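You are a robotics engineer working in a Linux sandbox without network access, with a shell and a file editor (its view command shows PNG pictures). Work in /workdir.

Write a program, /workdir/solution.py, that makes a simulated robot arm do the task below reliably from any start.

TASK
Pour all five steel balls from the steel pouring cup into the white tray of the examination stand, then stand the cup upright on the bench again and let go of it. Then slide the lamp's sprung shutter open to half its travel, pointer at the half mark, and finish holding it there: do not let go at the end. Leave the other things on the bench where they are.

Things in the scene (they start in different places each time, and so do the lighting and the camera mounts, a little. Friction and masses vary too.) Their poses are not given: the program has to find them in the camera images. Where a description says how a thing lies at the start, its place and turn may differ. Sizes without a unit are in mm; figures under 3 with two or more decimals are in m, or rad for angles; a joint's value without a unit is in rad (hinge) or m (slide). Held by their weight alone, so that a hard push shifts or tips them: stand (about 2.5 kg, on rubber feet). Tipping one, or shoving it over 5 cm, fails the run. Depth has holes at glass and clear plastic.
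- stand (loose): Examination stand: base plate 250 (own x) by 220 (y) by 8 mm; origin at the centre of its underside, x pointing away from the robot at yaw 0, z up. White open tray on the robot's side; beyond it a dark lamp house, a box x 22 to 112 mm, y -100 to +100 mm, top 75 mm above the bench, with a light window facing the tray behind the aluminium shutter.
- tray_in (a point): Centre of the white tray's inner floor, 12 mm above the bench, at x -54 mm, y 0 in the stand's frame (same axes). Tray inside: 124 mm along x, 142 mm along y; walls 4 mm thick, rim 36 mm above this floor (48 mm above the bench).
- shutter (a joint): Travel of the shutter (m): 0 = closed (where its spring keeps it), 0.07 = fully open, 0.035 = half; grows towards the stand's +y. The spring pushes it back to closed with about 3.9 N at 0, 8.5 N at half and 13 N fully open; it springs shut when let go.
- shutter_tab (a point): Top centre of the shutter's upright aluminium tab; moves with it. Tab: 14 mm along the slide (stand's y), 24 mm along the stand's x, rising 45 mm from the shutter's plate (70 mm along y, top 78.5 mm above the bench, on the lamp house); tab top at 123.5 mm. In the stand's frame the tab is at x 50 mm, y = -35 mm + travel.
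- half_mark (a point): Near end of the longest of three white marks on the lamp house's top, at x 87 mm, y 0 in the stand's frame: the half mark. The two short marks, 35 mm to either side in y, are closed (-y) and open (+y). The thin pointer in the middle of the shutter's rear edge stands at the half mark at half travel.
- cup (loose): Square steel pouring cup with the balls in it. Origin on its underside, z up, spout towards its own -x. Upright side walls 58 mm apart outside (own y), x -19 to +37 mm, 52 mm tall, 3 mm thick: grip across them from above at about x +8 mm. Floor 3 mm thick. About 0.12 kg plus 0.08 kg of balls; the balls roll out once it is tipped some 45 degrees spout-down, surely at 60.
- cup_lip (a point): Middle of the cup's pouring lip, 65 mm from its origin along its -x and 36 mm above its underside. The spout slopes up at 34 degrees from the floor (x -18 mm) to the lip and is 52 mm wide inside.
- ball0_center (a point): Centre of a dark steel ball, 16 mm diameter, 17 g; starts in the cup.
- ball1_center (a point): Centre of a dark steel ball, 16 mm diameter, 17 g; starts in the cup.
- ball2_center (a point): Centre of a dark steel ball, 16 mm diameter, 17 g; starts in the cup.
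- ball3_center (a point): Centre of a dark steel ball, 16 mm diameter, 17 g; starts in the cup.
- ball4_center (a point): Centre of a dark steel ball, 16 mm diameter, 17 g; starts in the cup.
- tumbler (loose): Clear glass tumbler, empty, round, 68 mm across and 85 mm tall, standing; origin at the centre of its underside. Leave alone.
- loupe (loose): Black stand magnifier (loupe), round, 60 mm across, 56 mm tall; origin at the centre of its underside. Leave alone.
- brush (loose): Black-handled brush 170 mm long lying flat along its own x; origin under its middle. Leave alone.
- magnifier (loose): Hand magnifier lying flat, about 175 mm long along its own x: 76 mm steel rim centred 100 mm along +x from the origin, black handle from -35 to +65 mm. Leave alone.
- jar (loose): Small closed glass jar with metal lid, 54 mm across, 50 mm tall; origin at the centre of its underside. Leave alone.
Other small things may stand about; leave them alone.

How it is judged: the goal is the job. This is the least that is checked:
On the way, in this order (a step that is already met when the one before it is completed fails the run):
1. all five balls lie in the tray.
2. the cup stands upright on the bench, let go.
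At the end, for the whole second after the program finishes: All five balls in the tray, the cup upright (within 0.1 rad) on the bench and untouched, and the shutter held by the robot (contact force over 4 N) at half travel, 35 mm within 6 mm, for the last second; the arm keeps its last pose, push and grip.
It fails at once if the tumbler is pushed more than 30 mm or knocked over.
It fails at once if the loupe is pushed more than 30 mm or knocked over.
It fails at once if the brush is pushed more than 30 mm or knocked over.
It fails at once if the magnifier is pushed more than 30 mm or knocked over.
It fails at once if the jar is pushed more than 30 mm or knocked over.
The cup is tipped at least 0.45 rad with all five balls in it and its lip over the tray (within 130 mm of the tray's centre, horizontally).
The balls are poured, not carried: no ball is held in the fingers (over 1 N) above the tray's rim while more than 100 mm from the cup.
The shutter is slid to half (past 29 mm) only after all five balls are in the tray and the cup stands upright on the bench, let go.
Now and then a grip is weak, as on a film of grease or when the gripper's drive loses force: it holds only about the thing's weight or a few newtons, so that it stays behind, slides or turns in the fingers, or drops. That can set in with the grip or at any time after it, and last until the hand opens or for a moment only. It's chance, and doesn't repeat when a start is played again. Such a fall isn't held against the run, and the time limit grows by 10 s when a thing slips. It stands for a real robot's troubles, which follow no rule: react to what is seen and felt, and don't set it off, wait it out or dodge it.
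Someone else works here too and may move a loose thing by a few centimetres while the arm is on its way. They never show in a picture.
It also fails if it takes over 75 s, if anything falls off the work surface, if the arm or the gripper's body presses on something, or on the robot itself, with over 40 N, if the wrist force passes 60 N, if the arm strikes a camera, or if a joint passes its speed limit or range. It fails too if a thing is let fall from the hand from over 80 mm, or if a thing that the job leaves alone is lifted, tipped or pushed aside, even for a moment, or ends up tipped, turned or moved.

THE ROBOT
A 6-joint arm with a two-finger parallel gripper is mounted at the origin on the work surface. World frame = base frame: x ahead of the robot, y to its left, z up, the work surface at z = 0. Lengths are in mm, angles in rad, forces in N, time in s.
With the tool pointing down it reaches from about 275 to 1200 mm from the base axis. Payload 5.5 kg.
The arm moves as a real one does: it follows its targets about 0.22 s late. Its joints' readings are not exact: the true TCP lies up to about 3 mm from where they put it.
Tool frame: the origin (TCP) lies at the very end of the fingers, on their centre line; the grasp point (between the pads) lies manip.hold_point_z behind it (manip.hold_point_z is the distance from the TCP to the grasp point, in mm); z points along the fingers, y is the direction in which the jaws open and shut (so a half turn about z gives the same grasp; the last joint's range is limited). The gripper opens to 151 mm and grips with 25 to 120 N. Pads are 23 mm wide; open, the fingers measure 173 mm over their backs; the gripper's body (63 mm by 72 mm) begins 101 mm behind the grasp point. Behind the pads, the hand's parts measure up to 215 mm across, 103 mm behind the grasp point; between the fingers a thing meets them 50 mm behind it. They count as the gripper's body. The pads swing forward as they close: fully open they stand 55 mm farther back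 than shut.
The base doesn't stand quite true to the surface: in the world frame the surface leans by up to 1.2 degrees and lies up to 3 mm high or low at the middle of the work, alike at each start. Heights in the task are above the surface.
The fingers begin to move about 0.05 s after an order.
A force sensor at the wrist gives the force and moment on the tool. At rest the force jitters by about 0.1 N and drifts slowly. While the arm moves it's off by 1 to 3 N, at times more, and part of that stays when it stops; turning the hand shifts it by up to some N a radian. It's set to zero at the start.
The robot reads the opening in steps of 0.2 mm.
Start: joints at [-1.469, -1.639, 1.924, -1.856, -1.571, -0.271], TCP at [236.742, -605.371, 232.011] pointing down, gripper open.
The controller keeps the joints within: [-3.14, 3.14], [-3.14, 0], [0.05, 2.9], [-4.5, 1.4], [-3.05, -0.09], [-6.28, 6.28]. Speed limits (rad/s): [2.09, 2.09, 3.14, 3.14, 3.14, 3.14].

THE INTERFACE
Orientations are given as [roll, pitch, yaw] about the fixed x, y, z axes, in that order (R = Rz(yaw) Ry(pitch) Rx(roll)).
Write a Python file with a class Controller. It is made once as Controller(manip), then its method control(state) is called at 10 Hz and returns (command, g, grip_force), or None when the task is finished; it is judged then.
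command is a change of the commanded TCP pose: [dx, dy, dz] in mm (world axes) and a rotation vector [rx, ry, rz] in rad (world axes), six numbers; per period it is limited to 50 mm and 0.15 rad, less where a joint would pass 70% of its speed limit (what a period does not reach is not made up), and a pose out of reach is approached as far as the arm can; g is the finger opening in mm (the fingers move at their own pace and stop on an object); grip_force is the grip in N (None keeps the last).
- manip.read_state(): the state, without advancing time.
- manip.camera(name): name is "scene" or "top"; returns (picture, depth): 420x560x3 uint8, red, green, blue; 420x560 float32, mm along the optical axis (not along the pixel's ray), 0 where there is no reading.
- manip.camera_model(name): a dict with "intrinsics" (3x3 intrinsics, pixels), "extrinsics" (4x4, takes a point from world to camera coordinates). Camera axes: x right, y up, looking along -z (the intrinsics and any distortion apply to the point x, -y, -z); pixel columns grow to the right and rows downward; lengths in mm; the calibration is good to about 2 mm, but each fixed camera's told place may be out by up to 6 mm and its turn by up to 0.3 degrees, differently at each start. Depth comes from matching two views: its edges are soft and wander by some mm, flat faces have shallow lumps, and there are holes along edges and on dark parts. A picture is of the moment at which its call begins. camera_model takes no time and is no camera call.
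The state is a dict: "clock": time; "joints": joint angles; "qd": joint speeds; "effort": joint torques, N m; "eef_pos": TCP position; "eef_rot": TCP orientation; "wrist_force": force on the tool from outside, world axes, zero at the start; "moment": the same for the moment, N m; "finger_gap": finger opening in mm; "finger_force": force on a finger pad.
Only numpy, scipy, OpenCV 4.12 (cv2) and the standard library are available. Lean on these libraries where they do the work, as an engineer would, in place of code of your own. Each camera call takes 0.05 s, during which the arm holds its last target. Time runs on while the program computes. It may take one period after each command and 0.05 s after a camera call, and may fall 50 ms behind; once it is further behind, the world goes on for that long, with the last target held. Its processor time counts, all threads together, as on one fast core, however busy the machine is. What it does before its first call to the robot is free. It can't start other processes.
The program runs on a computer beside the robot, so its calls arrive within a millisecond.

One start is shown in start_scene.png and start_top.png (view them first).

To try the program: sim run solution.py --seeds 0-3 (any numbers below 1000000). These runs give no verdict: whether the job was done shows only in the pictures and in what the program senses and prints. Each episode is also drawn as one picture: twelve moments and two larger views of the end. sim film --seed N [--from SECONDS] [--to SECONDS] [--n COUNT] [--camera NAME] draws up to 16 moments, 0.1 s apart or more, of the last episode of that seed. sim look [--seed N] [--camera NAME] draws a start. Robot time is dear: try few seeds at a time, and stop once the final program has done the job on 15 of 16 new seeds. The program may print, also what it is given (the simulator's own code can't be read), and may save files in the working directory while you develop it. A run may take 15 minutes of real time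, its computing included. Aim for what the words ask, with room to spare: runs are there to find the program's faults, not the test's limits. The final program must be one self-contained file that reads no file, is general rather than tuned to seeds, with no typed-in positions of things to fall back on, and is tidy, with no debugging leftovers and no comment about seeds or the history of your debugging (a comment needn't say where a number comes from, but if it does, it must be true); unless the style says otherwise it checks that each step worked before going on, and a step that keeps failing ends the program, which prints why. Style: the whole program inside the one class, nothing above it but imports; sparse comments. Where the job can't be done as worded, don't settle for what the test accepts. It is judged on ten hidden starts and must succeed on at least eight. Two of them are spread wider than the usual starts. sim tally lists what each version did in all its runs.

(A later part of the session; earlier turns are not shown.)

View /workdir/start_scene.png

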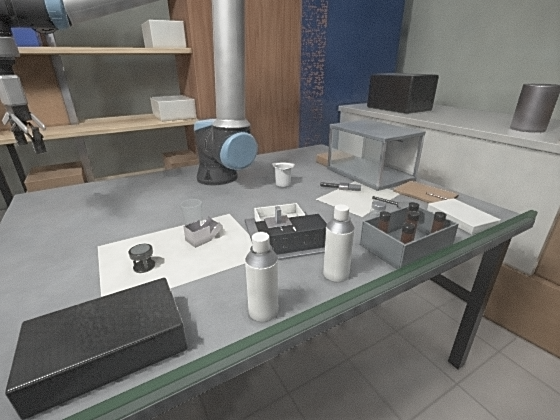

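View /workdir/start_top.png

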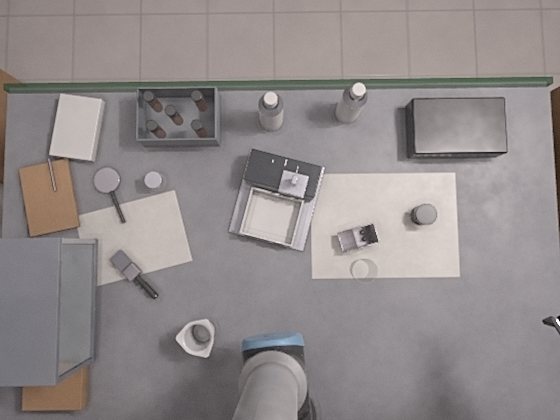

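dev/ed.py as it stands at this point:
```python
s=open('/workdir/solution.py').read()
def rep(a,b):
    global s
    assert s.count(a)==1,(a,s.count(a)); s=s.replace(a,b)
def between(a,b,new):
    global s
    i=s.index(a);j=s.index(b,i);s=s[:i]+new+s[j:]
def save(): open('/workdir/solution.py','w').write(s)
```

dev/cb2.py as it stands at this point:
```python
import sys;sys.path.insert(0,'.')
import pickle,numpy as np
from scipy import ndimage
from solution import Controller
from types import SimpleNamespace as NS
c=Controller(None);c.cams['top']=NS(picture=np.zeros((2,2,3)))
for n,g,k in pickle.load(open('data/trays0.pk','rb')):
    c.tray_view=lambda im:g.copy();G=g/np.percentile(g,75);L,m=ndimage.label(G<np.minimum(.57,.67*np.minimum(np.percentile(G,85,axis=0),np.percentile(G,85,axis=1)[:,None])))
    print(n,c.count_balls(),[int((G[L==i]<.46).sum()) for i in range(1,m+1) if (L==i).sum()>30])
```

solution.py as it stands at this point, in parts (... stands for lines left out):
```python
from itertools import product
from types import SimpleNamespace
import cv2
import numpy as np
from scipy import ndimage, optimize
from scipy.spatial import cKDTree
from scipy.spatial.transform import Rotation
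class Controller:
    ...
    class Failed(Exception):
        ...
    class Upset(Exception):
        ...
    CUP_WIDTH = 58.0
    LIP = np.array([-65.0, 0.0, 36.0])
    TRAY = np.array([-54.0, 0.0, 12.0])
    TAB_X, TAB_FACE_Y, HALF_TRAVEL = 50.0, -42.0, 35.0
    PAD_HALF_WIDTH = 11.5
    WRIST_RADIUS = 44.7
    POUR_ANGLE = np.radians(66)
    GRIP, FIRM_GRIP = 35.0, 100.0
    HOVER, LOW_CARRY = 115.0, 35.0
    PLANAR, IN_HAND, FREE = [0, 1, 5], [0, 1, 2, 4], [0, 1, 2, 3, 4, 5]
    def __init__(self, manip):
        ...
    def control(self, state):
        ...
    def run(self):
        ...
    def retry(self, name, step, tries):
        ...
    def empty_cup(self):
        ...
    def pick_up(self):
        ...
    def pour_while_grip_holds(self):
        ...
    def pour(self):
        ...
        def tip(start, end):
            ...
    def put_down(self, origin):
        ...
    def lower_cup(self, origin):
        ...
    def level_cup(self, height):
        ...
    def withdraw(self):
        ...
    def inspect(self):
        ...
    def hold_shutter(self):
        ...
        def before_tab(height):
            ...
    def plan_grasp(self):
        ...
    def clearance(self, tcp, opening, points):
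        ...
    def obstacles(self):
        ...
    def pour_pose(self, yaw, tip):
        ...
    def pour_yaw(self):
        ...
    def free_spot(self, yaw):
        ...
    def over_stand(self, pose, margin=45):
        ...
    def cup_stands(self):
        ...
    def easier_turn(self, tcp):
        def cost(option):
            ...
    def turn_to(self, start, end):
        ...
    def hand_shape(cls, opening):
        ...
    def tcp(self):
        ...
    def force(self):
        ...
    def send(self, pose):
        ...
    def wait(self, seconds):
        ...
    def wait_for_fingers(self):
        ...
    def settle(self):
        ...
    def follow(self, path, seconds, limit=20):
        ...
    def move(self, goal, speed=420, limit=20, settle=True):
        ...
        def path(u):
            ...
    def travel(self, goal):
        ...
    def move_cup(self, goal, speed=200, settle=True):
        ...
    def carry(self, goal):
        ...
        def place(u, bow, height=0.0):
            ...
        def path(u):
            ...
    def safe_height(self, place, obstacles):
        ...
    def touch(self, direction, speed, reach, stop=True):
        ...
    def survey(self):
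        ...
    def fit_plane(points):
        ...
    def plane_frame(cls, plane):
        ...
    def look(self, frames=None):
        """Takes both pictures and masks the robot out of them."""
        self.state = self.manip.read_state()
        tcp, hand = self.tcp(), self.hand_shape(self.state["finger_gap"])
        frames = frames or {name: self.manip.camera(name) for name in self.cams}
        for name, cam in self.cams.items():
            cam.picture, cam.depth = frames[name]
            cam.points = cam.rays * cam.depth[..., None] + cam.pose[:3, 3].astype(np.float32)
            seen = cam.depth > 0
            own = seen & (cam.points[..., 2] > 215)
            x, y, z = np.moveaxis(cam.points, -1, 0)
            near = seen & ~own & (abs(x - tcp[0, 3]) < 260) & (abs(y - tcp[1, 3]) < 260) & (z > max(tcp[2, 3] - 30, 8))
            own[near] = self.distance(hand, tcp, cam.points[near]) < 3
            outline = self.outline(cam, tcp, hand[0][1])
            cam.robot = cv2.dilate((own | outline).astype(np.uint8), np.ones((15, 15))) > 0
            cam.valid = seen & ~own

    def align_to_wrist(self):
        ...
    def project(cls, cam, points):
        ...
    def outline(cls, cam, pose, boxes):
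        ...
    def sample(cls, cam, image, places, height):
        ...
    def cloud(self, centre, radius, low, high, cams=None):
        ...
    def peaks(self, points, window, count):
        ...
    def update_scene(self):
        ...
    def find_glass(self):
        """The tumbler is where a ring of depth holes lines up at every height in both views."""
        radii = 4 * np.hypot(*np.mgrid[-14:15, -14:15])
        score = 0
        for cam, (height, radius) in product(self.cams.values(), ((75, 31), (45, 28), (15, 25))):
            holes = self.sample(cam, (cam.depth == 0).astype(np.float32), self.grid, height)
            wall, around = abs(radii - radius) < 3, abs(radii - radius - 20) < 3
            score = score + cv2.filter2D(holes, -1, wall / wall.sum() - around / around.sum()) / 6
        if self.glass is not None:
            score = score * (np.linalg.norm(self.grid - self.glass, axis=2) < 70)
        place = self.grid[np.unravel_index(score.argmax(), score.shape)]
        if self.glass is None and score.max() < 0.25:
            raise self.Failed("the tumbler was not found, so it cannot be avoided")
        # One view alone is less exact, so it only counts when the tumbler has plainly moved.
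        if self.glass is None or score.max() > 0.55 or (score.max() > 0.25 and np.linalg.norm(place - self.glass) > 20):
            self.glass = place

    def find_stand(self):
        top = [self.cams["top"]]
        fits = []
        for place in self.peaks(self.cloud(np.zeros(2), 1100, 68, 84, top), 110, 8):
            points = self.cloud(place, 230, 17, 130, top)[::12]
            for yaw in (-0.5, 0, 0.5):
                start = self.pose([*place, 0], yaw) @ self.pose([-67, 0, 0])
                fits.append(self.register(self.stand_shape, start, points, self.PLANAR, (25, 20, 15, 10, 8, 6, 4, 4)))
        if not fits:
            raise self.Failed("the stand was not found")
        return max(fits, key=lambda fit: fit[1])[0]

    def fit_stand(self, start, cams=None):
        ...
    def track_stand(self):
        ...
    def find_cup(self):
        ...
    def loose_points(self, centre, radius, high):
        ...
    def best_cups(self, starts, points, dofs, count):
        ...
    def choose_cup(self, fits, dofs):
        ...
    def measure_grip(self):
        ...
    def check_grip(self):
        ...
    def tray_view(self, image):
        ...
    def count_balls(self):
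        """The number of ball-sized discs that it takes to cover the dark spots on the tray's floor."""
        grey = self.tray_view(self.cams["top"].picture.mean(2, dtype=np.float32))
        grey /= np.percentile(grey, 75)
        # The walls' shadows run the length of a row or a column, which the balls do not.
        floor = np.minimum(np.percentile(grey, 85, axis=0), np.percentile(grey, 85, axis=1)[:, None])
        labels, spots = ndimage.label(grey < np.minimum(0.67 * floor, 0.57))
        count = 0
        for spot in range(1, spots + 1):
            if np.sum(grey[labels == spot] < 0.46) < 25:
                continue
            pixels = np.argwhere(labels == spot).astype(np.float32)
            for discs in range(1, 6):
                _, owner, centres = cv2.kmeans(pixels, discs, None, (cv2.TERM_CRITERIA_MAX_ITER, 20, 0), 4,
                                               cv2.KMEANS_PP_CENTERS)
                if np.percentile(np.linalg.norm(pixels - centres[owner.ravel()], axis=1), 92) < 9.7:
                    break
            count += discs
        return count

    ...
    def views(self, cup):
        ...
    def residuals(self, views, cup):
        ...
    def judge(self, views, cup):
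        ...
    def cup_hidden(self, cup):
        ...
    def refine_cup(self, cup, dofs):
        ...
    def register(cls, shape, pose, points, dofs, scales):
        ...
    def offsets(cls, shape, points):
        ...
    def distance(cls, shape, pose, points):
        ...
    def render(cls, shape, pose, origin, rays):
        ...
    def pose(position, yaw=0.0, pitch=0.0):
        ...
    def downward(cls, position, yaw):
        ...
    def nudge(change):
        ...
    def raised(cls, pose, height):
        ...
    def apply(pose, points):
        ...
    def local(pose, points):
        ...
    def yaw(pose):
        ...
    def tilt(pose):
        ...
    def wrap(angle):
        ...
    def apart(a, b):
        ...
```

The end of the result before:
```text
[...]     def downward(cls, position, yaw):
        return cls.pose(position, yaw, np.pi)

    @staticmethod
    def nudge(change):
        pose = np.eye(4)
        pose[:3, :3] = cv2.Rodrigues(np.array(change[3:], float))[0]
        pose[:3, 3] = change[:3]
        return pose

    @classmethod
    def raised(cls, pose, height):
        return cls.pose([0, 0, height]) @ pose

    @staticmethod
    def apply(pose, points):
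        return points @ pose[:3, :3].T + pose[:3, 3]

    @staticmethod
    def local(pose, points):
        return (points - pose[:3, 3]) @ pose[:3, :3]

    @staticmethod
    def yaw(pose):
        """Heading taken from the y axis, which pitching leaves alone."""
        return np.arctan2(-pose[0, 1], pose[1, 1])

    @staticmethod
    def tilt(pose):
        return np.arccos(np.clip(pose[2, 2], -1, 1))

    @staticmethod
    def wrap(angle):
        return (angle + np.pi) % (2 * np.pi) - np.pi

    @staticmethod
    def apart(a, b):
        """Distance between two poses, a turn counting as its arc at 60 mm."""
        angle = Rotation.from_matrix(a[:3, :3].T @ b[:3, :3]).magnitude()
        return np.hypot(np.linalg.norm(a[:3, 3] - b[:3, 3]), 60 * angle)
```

```bash
cd /workdir; cat > dev/e.py <<'E'
from ed import *
between("        labels, spots = ndimage.label","            for discs in",'''        labels, spots = ndimage.label(grey < np.minimum(0.67 * floor, 0.57))
        count = 0
        for spot in range(1, spots + 1):
            pixels = np.argwhere(labels == spot).astype(np.float32)
            if np.ptp(pixels, axis=0).min() < 8 or np.sum(grey[labels == spot] < 0.46) < 20:
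                continue
''')
between("        place = self.grid[np.unravel_index","    def find_stand",'''        if self.glass is None and score.max() < 0.25:
            raise self.Failed("the tumbler was not found, so it cannot be avoided")
        # One view alone is less exact, so it only counts when the tumbler has plainly moved.
        if self.glass is None or score.max() > min(0.55, max(0.25, score[distance < 6].max() + 0.12)):
            self.glass = self.grid[np.unravel_index(score.argmax(), score.shape)]

''')
rep('''            score = score * (np.linalg.norm(self.grid - self.glass, axis=2) < 70)
''','''            distance = np.linalg.norm(self.grid - self.glass, axis=2)
            score = score * (distance < 70)
''')
rep("own = seen & (cam.points[..., 2] > 215)\n            x, y, z = np.moveaxis(cam.points, -1, 0)\n","x, y, z = np.moveaxis(cam.points, -1, 0)\n            own = seen & (z > 215)\n")
save()
E
python3 dev/e.py; python3 dev/cb2.py | cut -d'[' -f1 | xargs; sim run solution.py --seeds 100-107 | tee v1.txt | cut -c1-200; sim film --seed 100 --from 33 --to 40 --n 1 --camera scene; python3 -c "
import cv2,glob,os;f=max(glob.glob('pics/part*'),key=os.path.getmtime);print(cv2.imread(f).shape)"
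```

```text
18463 5 20436 5 20436 5 20436 5 32418 0 32418 5 4127 5 4127 0 4127 5 49035 5 56845 5 57106 5
seed 100: ran (36.0 s, 0.6 s of it while the program computed)
  peaks (forces smoothed over 0.04 s; joint_speed as a share of its limit): {'wrist_N': 9.49, 'joint_speed': 0.54}
  printed:
    Done: five balls in the tray, cup standing, shutter held at half travel.
seed 101: ran (46.73 s, 0.53 s of it while the program computed)
  peaks (forces smoothed over 0.04 s; joint_speed as a share of its limit): {'wrist_N': 10.25, 'joint_speed': 0.54}
  printed:
    8.2 s: the cup is felt to shift in the fingers; putting the cup down
    14.1 s, pouring and standing the cup down: 0 of 5 balls seen in the tray
    Done: five balls in the tray, cup standing, shutter held at half travel.
seed 102: ran (34.28 s, 0.58 s of it while the program computed)
  peaks (forces smoothed over 0.04 s; joint_speed as a share of its limit): {'wrist_N': 9.68, 'joint_speed': 0.31}; upsets: ['stand was moved 26 mm at 2.8 s']
  printed:
    Done: five balls in the tray, cup standing, shutter held at half travel.
seed 103: ran (35.66 s, 0.66 s of it while the program computed)
  peaks (forces smoothed over 0.04 s; joint_speed as a share of its limit): {'wrist_N': 11.13, 'joint_speed': 0.31}; upsets: ['stand was moved 18 mm at 8.5 s']
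  printed:
    Done: five balls in the tray, cup standing, shutter held at half travel.
seed 104: ran (36.31 s, 0.61 s of it while the program computed)
  peaks (forces smoothed over 0.04 s; joint_speed as a share of its limit): {'wrist_N': 8.86, 'joint_speed': 0.32}
  printed:
    Done: five balls in the tray, cup standing, shutter held at half travel.
seed 105: ran (43.93 s, 0.62 s of it while the program computed)
  peaks (forces smoothed over 0.04 s; joint_speed as a share of its limit): {'wrist_N': 10.8, 'joint_speed': 0.32}; upsets: ['stand was moved 29 mm at 15.9 s']
  printed:
    5.8 s: the cup is felt to shift in the fingers; putting the cup down
    7.8 s, pouring and standing the cup down: 0 of 5 balls seen in the tray
    Done: five balls in the tray, cup standing, shutter held at half travel.
seed 106: ran (34.89 s, 0.49 s of it while the program computed)
  peaks (forces smoothed over 0.04 s; joint_speed as a share of its limit): {'wrist_N': 10.39, 'joint_speed': 0.3}
  printed:
    Done: five balls in the tray, cup standing, shutter held at half travel.
seed 107: ran (34.13 s, 0.53 s of it while the program computed)
  peaks (forces smoothed over 0.04 s; joint_speed as a share of its limit): {'wrist_N': 8.94, 'joint_speed': 0.47}
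  printed:
    Done: five balls in the tray, cup standing, shutter held at half travel.
seed 100 drawn, picture: /workdir/pics/film_64_100.png
seed 101 drawn, picture: /workdir/pics/film_64_101.png
seed 102 drawn, picture: /workdir/pics/film_64_102.png
seed 103 drawn, picture: /workdir/pics/film_64_103.png
seed 104 drawn, picture: /workdir/pics/film_64_104.png
seed 105 drawn, picture: /workdir/pics/film_64_105.png
seed 106 drawn, picture: /workdir/pics/film_64_106.png
seed 107 drawn, picture: /workdir/pics/film_64_107.png
8 run
picture: /workdir/pics/part_5_100.png
(450, 1200, 3)
```

```bash
cd /workdir; sim run solution.py --seeds 108-115 | tee v2.txt | grep -v drawn | cut -c1-200; cat > dev/ver.py <<'E'
import re,subprocess,cv2,numpy as np
T=re.findall(r'seed (\d+): \w+.*?\(([\d.]+) s',open('v1.txt').read()+open('v2.txt').read())
def film(s,t,cam):
    o=subprocess.run(f'sim film --seed {s} --from {t} --to {t+.05} --n 1 --camera {cam}',shell=True,capture_output=True,text=True).stdout
    return cv2.imread(o.split()[-1])[:,:600]
A=[];B=[];C=[]
for s,t in T:
    t=float(t)
    a=cv2.resize(film(s,t-9.8,'top')[150:330,170:430],None,fx=1.8,fy=1.8,interpolation=cv2.INTER_CUBIC);cv2.putText(a,s,(5,20),0,.7,(0,0,255),2);A.append(a)
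    b=cv2.resize(film(s,t-.1,'scene')[170:290,230:400],None,fx=2.75,fy=2.75,interpolation=cv2.INTER_CUBIC);cv2.putText(b,s,(5,20),0,.7,(0,0,255),2);B.append(b)
    c=np.vstack([film(s,x,'scene')[170:320,60:510] for x in(0,t-.1)]);cv2.putText(c,s,(5,20),0,.7,(0,0,255),2);C.append(c)
for n,X in(('a',A),('b',B),('c',C)):cv2.imwrite(f'pics/{n}.png',np.vstack([np.hstack(X[i:i+4]) for i in range(0,len(X),4)]))
E
python3 dev/ver.py
```

View /workdir/pics/a.png

View /workdir/pics/b.png

View /workdir/pics/c.png

```text
seed 108: ran (36.48 s, 0.68 s of it while the program computed)
  peaks (forces smoothed over 0.04 s; joint_speed as a share of its limit): {'wrist_N': 8.85, 'joint_speed': 0.35}; upsets: ['stand was moved 27 mm at 8.5 s']
  printed:
    Done: five balls in the tray, cup standing, shutter held at half travel.
seed 109: ran (34.62 s, 0.52 s of it while the program computed)
  peaks (forces smoothed over 0.04 s; joint_speed as a share of its limit): {'wrist_N': 9.29, 'joint_speed': 0.4}
  printed:
    Done: five balls in the tray, cup standing, shutter held at half travel.
seed 110: ran (35.5 s, 0.5 s of it while the program computed)
  peaks (forces smoothed over 0.04 s; joint_speed as a share of its limit): {'wrist_N': 9.06, 'joint_speed': 0.52}
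  printed:
    Done: five balls in the tray, cup standing, shutter held at half travel.
seed 111: ran (34.82 s, 0.52 s of it while the program computed)
  peaks (forces smoothed over 0.04 s; joint_speed as a share of its limit): {'wrist_N': 10.08, 'joint_speed': 0.31}
  printed:
    Done: five balls in the tray, cup standing, shutter held at half travel.
seed 112: ran (35.83 s, 0.53 s of it while the program computed)
  peaks (forces smoothed over 0.04 s; joint_speed as a share of its limit): {'wrist_N': 9.64, 'joint_speed': 0.39}
  printed:
    Done: five balls in the tray, cup standing, shutter held at half travel.
seed 113: ran (34.79 s, 0.59 s of it while the program computed)
  peaks (forces smoothed over 0.04 s; joint_speed as a share of its limit): {'wrist_N': 8.94, 'joint_speed': 0.29}
  printed:
    Done: five balls in the tray, cup standing, shutter held at half travel.
seed 114: ran (33.53 s, 0.53 s of it while the program computed)
  peaks (forces smoothed over 0.04 s; joint_speed as a share of its limit): {'wrist_N': 9.13, 'joint_speed': 0.31}
  printed:
    Done: five balls in the tray, cup standing, shutter held at half travel.
seed 115: ran (35.23 s, 0.62 s of it while the program computed)
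  peaks (forces smoothed over 0.04 s; joint_speed as a share of its limit): {'wrist_N': 9.18, 'joint_speed': 0.3}
  printed:
    Done: five balls in the tray, cup standing, shutter held at half travel.
8 run
```

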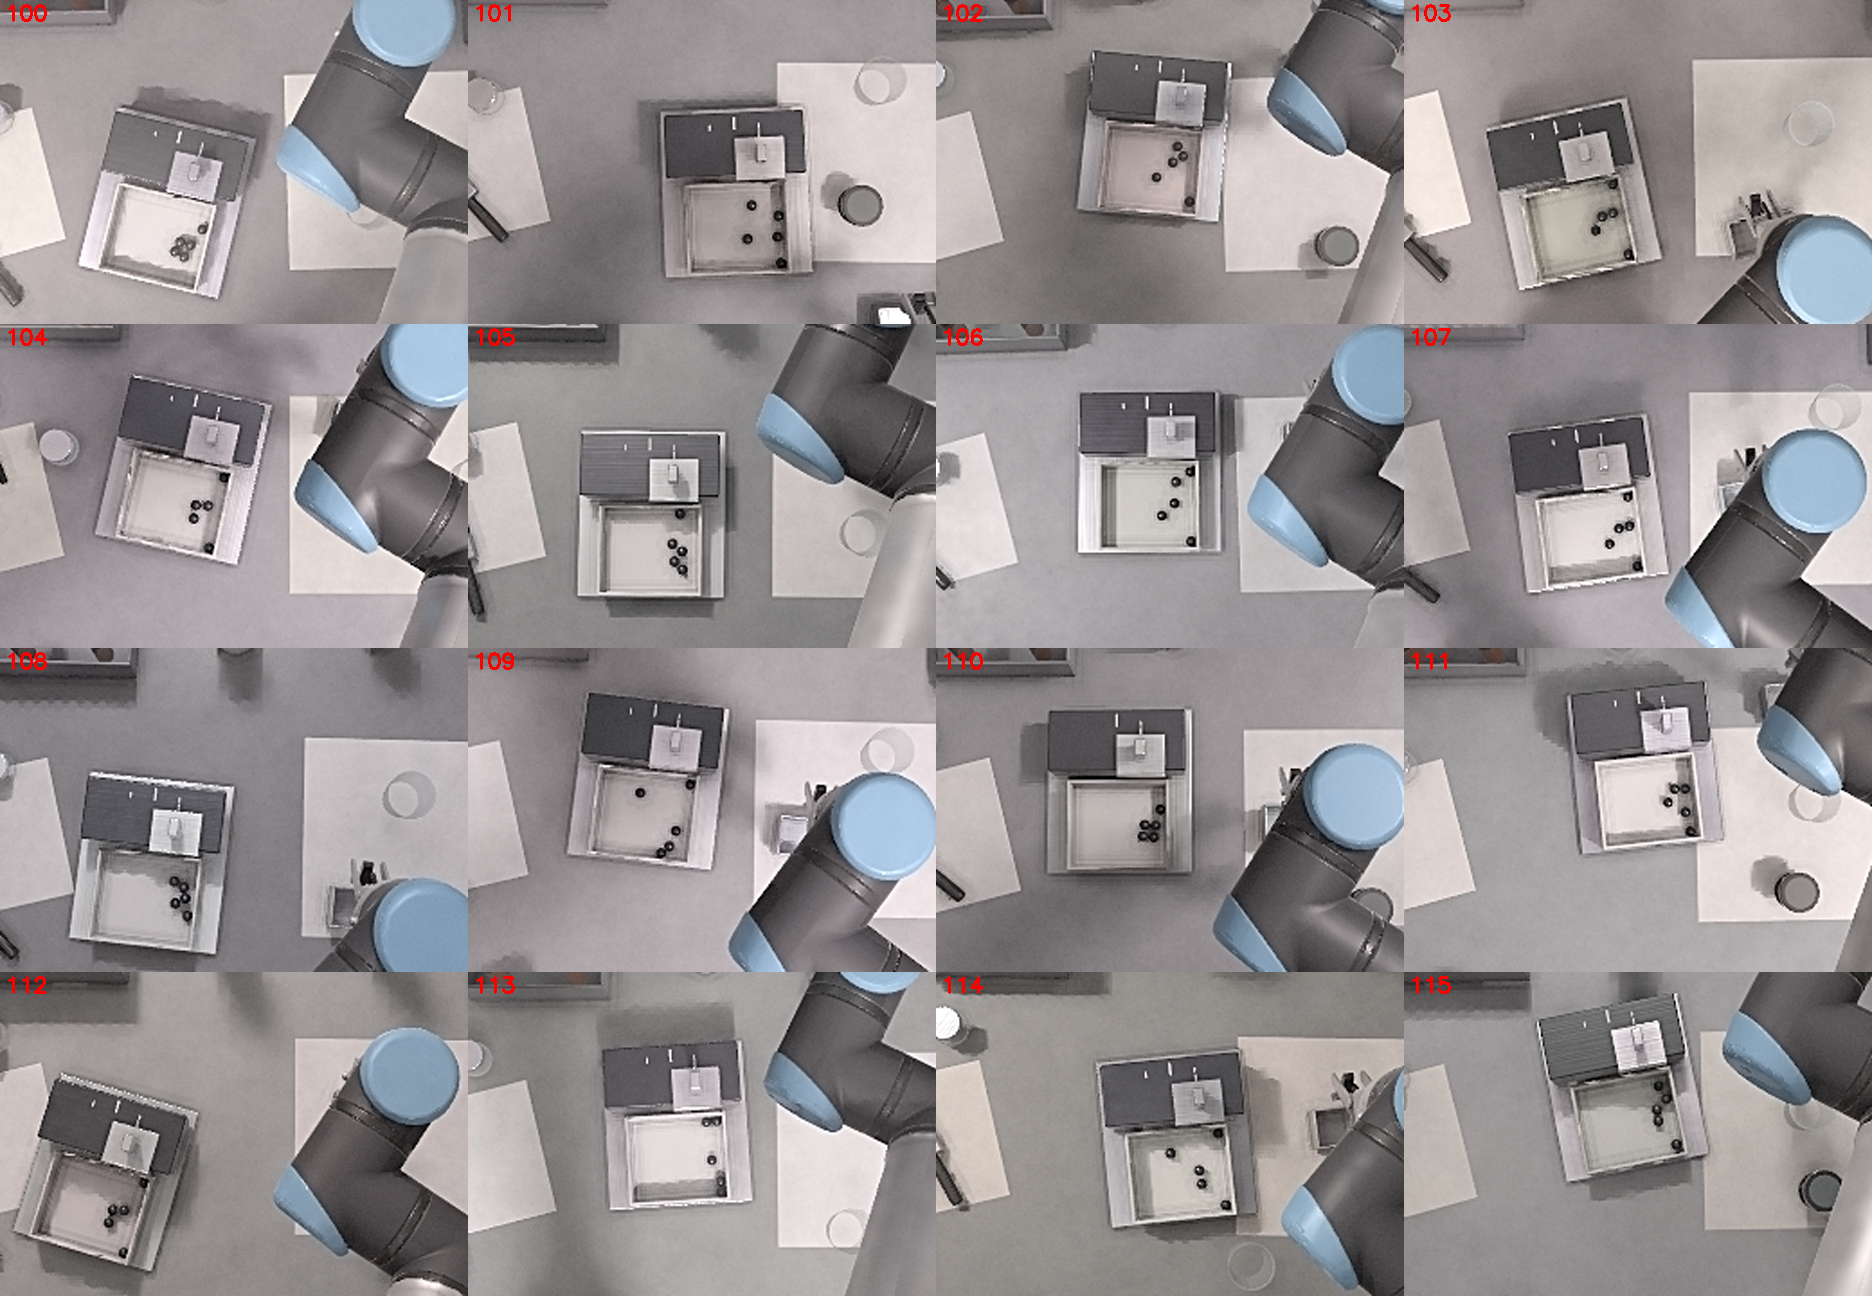

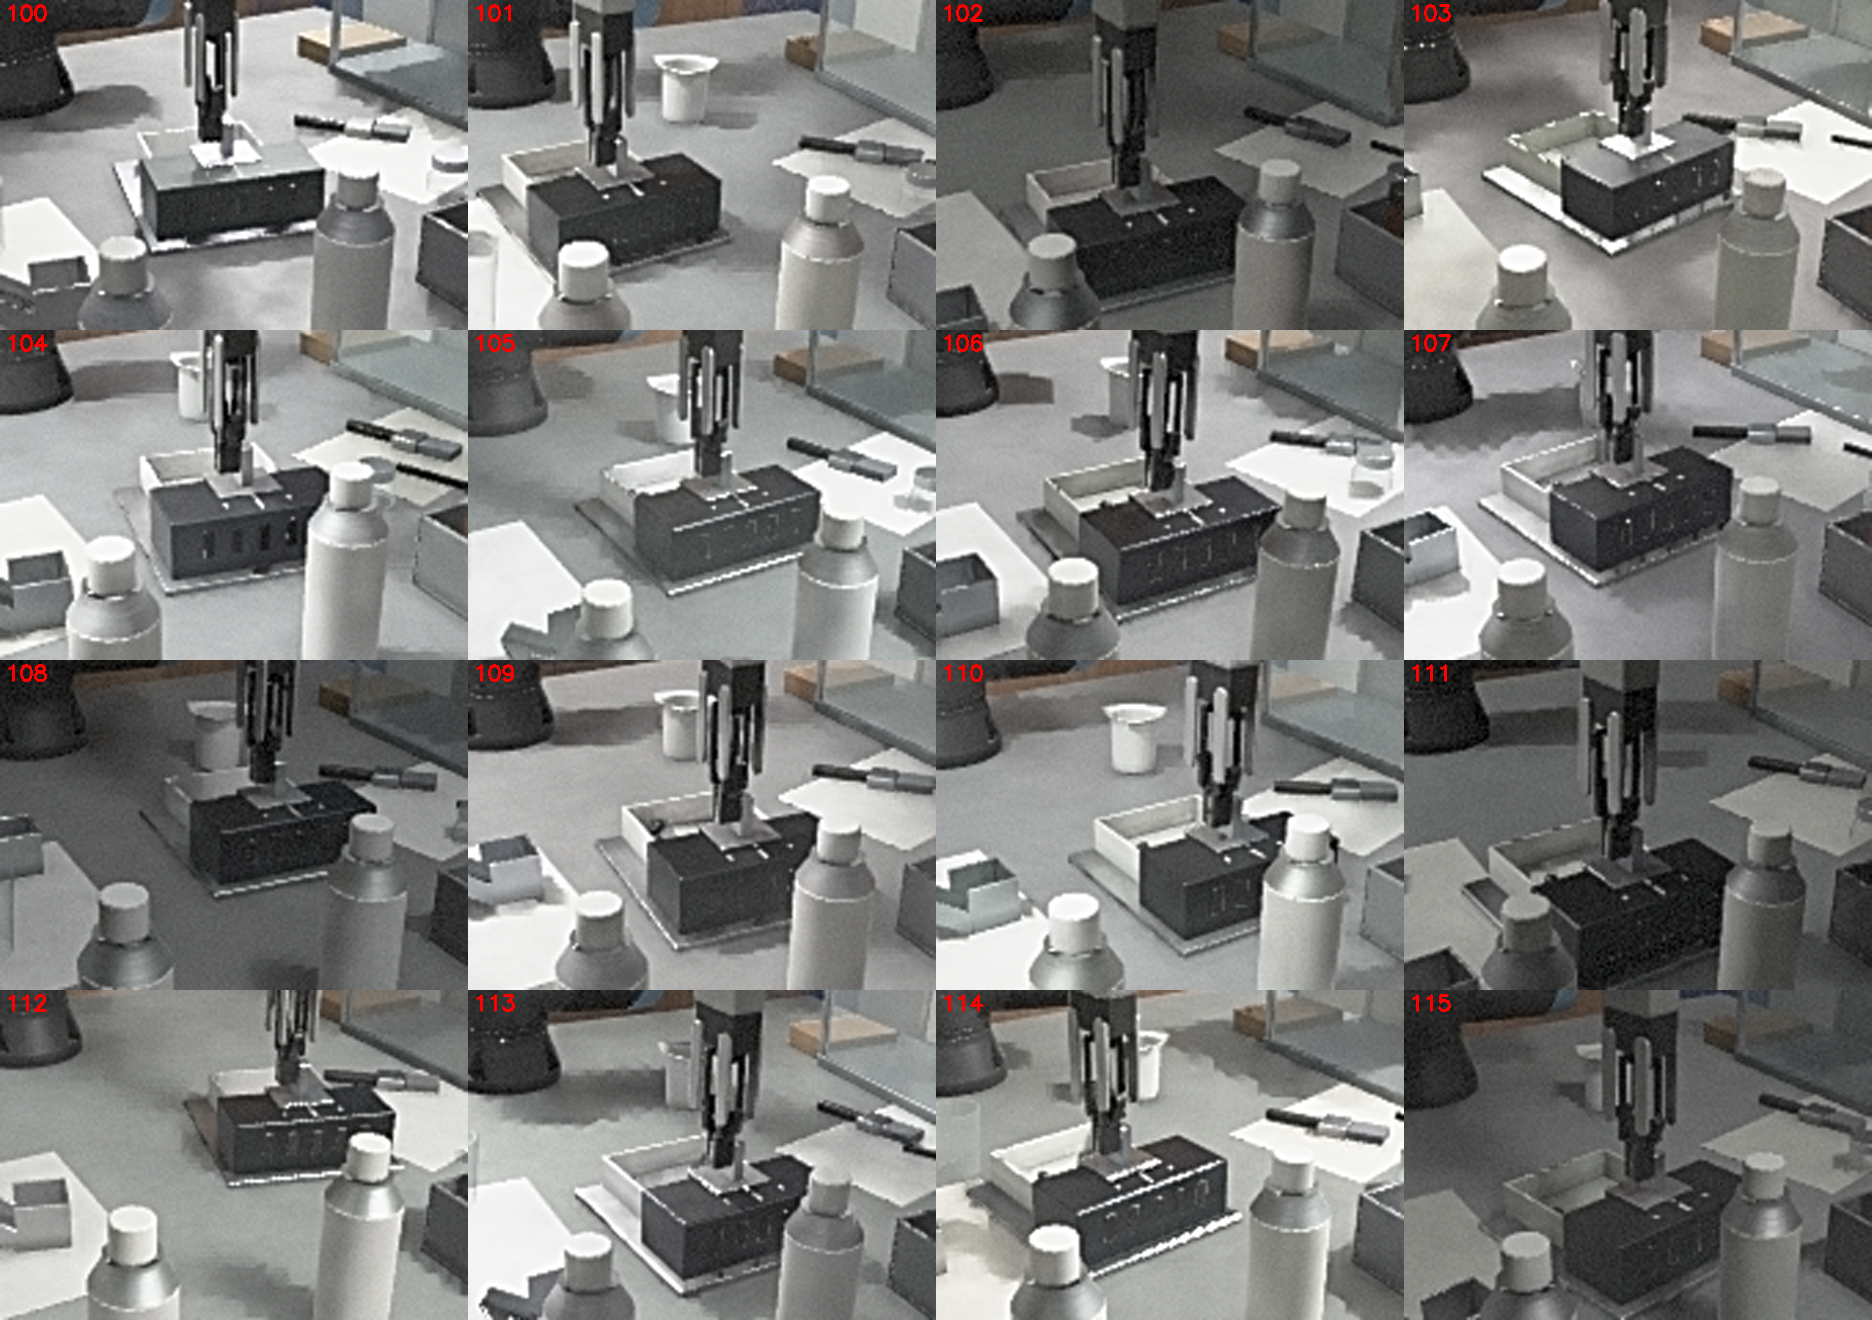

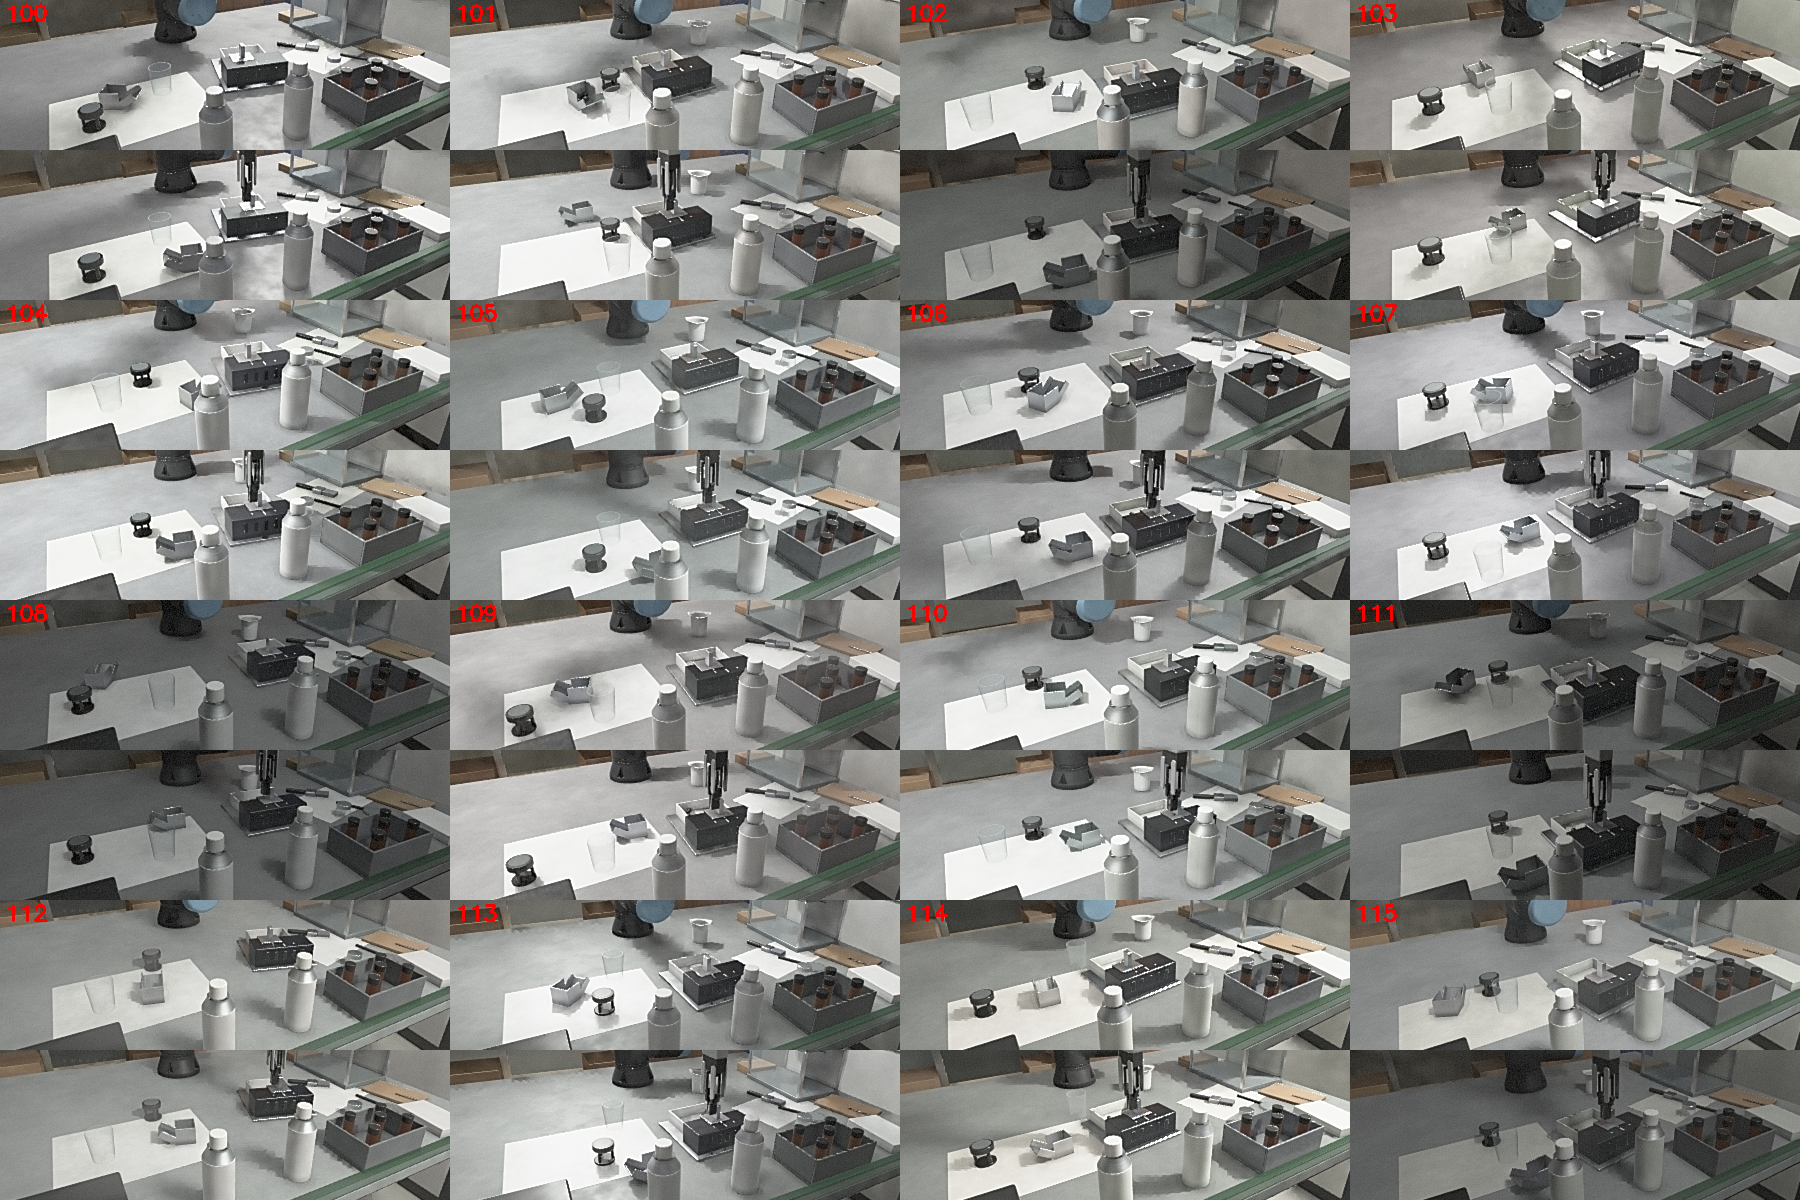

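```bash
cd /workdir; sim tally | tail -8; rm -rf __pycache__ data/run*; md5sum solution.py; grep -n -i -E "seed|open\(|debug" solution.py
```

```text
version 21, dev/traced.py: 1 runs, on seeds 24; peak wrist force 45 N, highest fall 48 mm, largest shift of a thing to be left alone 0 mm
version 22, dev/traced.py: 1 runs, on seeds 26; peak wrist force 11 N, highest fall 23 mm, largest shift of a thing to be left alone 0 mm
version 23, dev/traced.py: 1 runs, on seeds 24; peak wrist force 15 N, highest fall 42 mm, largest shift of a thing to be left alone 0 mm
version 24, dev/traced.py: 1 runs, on seeds 27; peak wrist force 28 N, highest fall 26 mm, largest shift of a thing to be left alone 0 mm
version 25, dev/traced.py: 1 runs, on seeds 27; peak wrist force 8 N, highest fall 26 mm, largest shift of a thing to be left alone 0 mm
version 26, dev/traced.py: 6 runs, on seeds 30-35; peak wrist force 12 N, highest fall 30 mm, largest shift of a thing to be left alone 0 mm
version 27, dev/traced.py: 1 runs, on seeds 27; peak wrist force 13 N, highest fall 39 mm, largest shift of a thing to be left alone 0 mm
version 28, solution.py as it stands: 16 runs, on seeds 100-115; peak wrist force 11 N, highest fall 36 mm, largest shift of a thing to be left alone 0 mm
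e13ce794676837bdae78c68f9dff510b  solution.py
```

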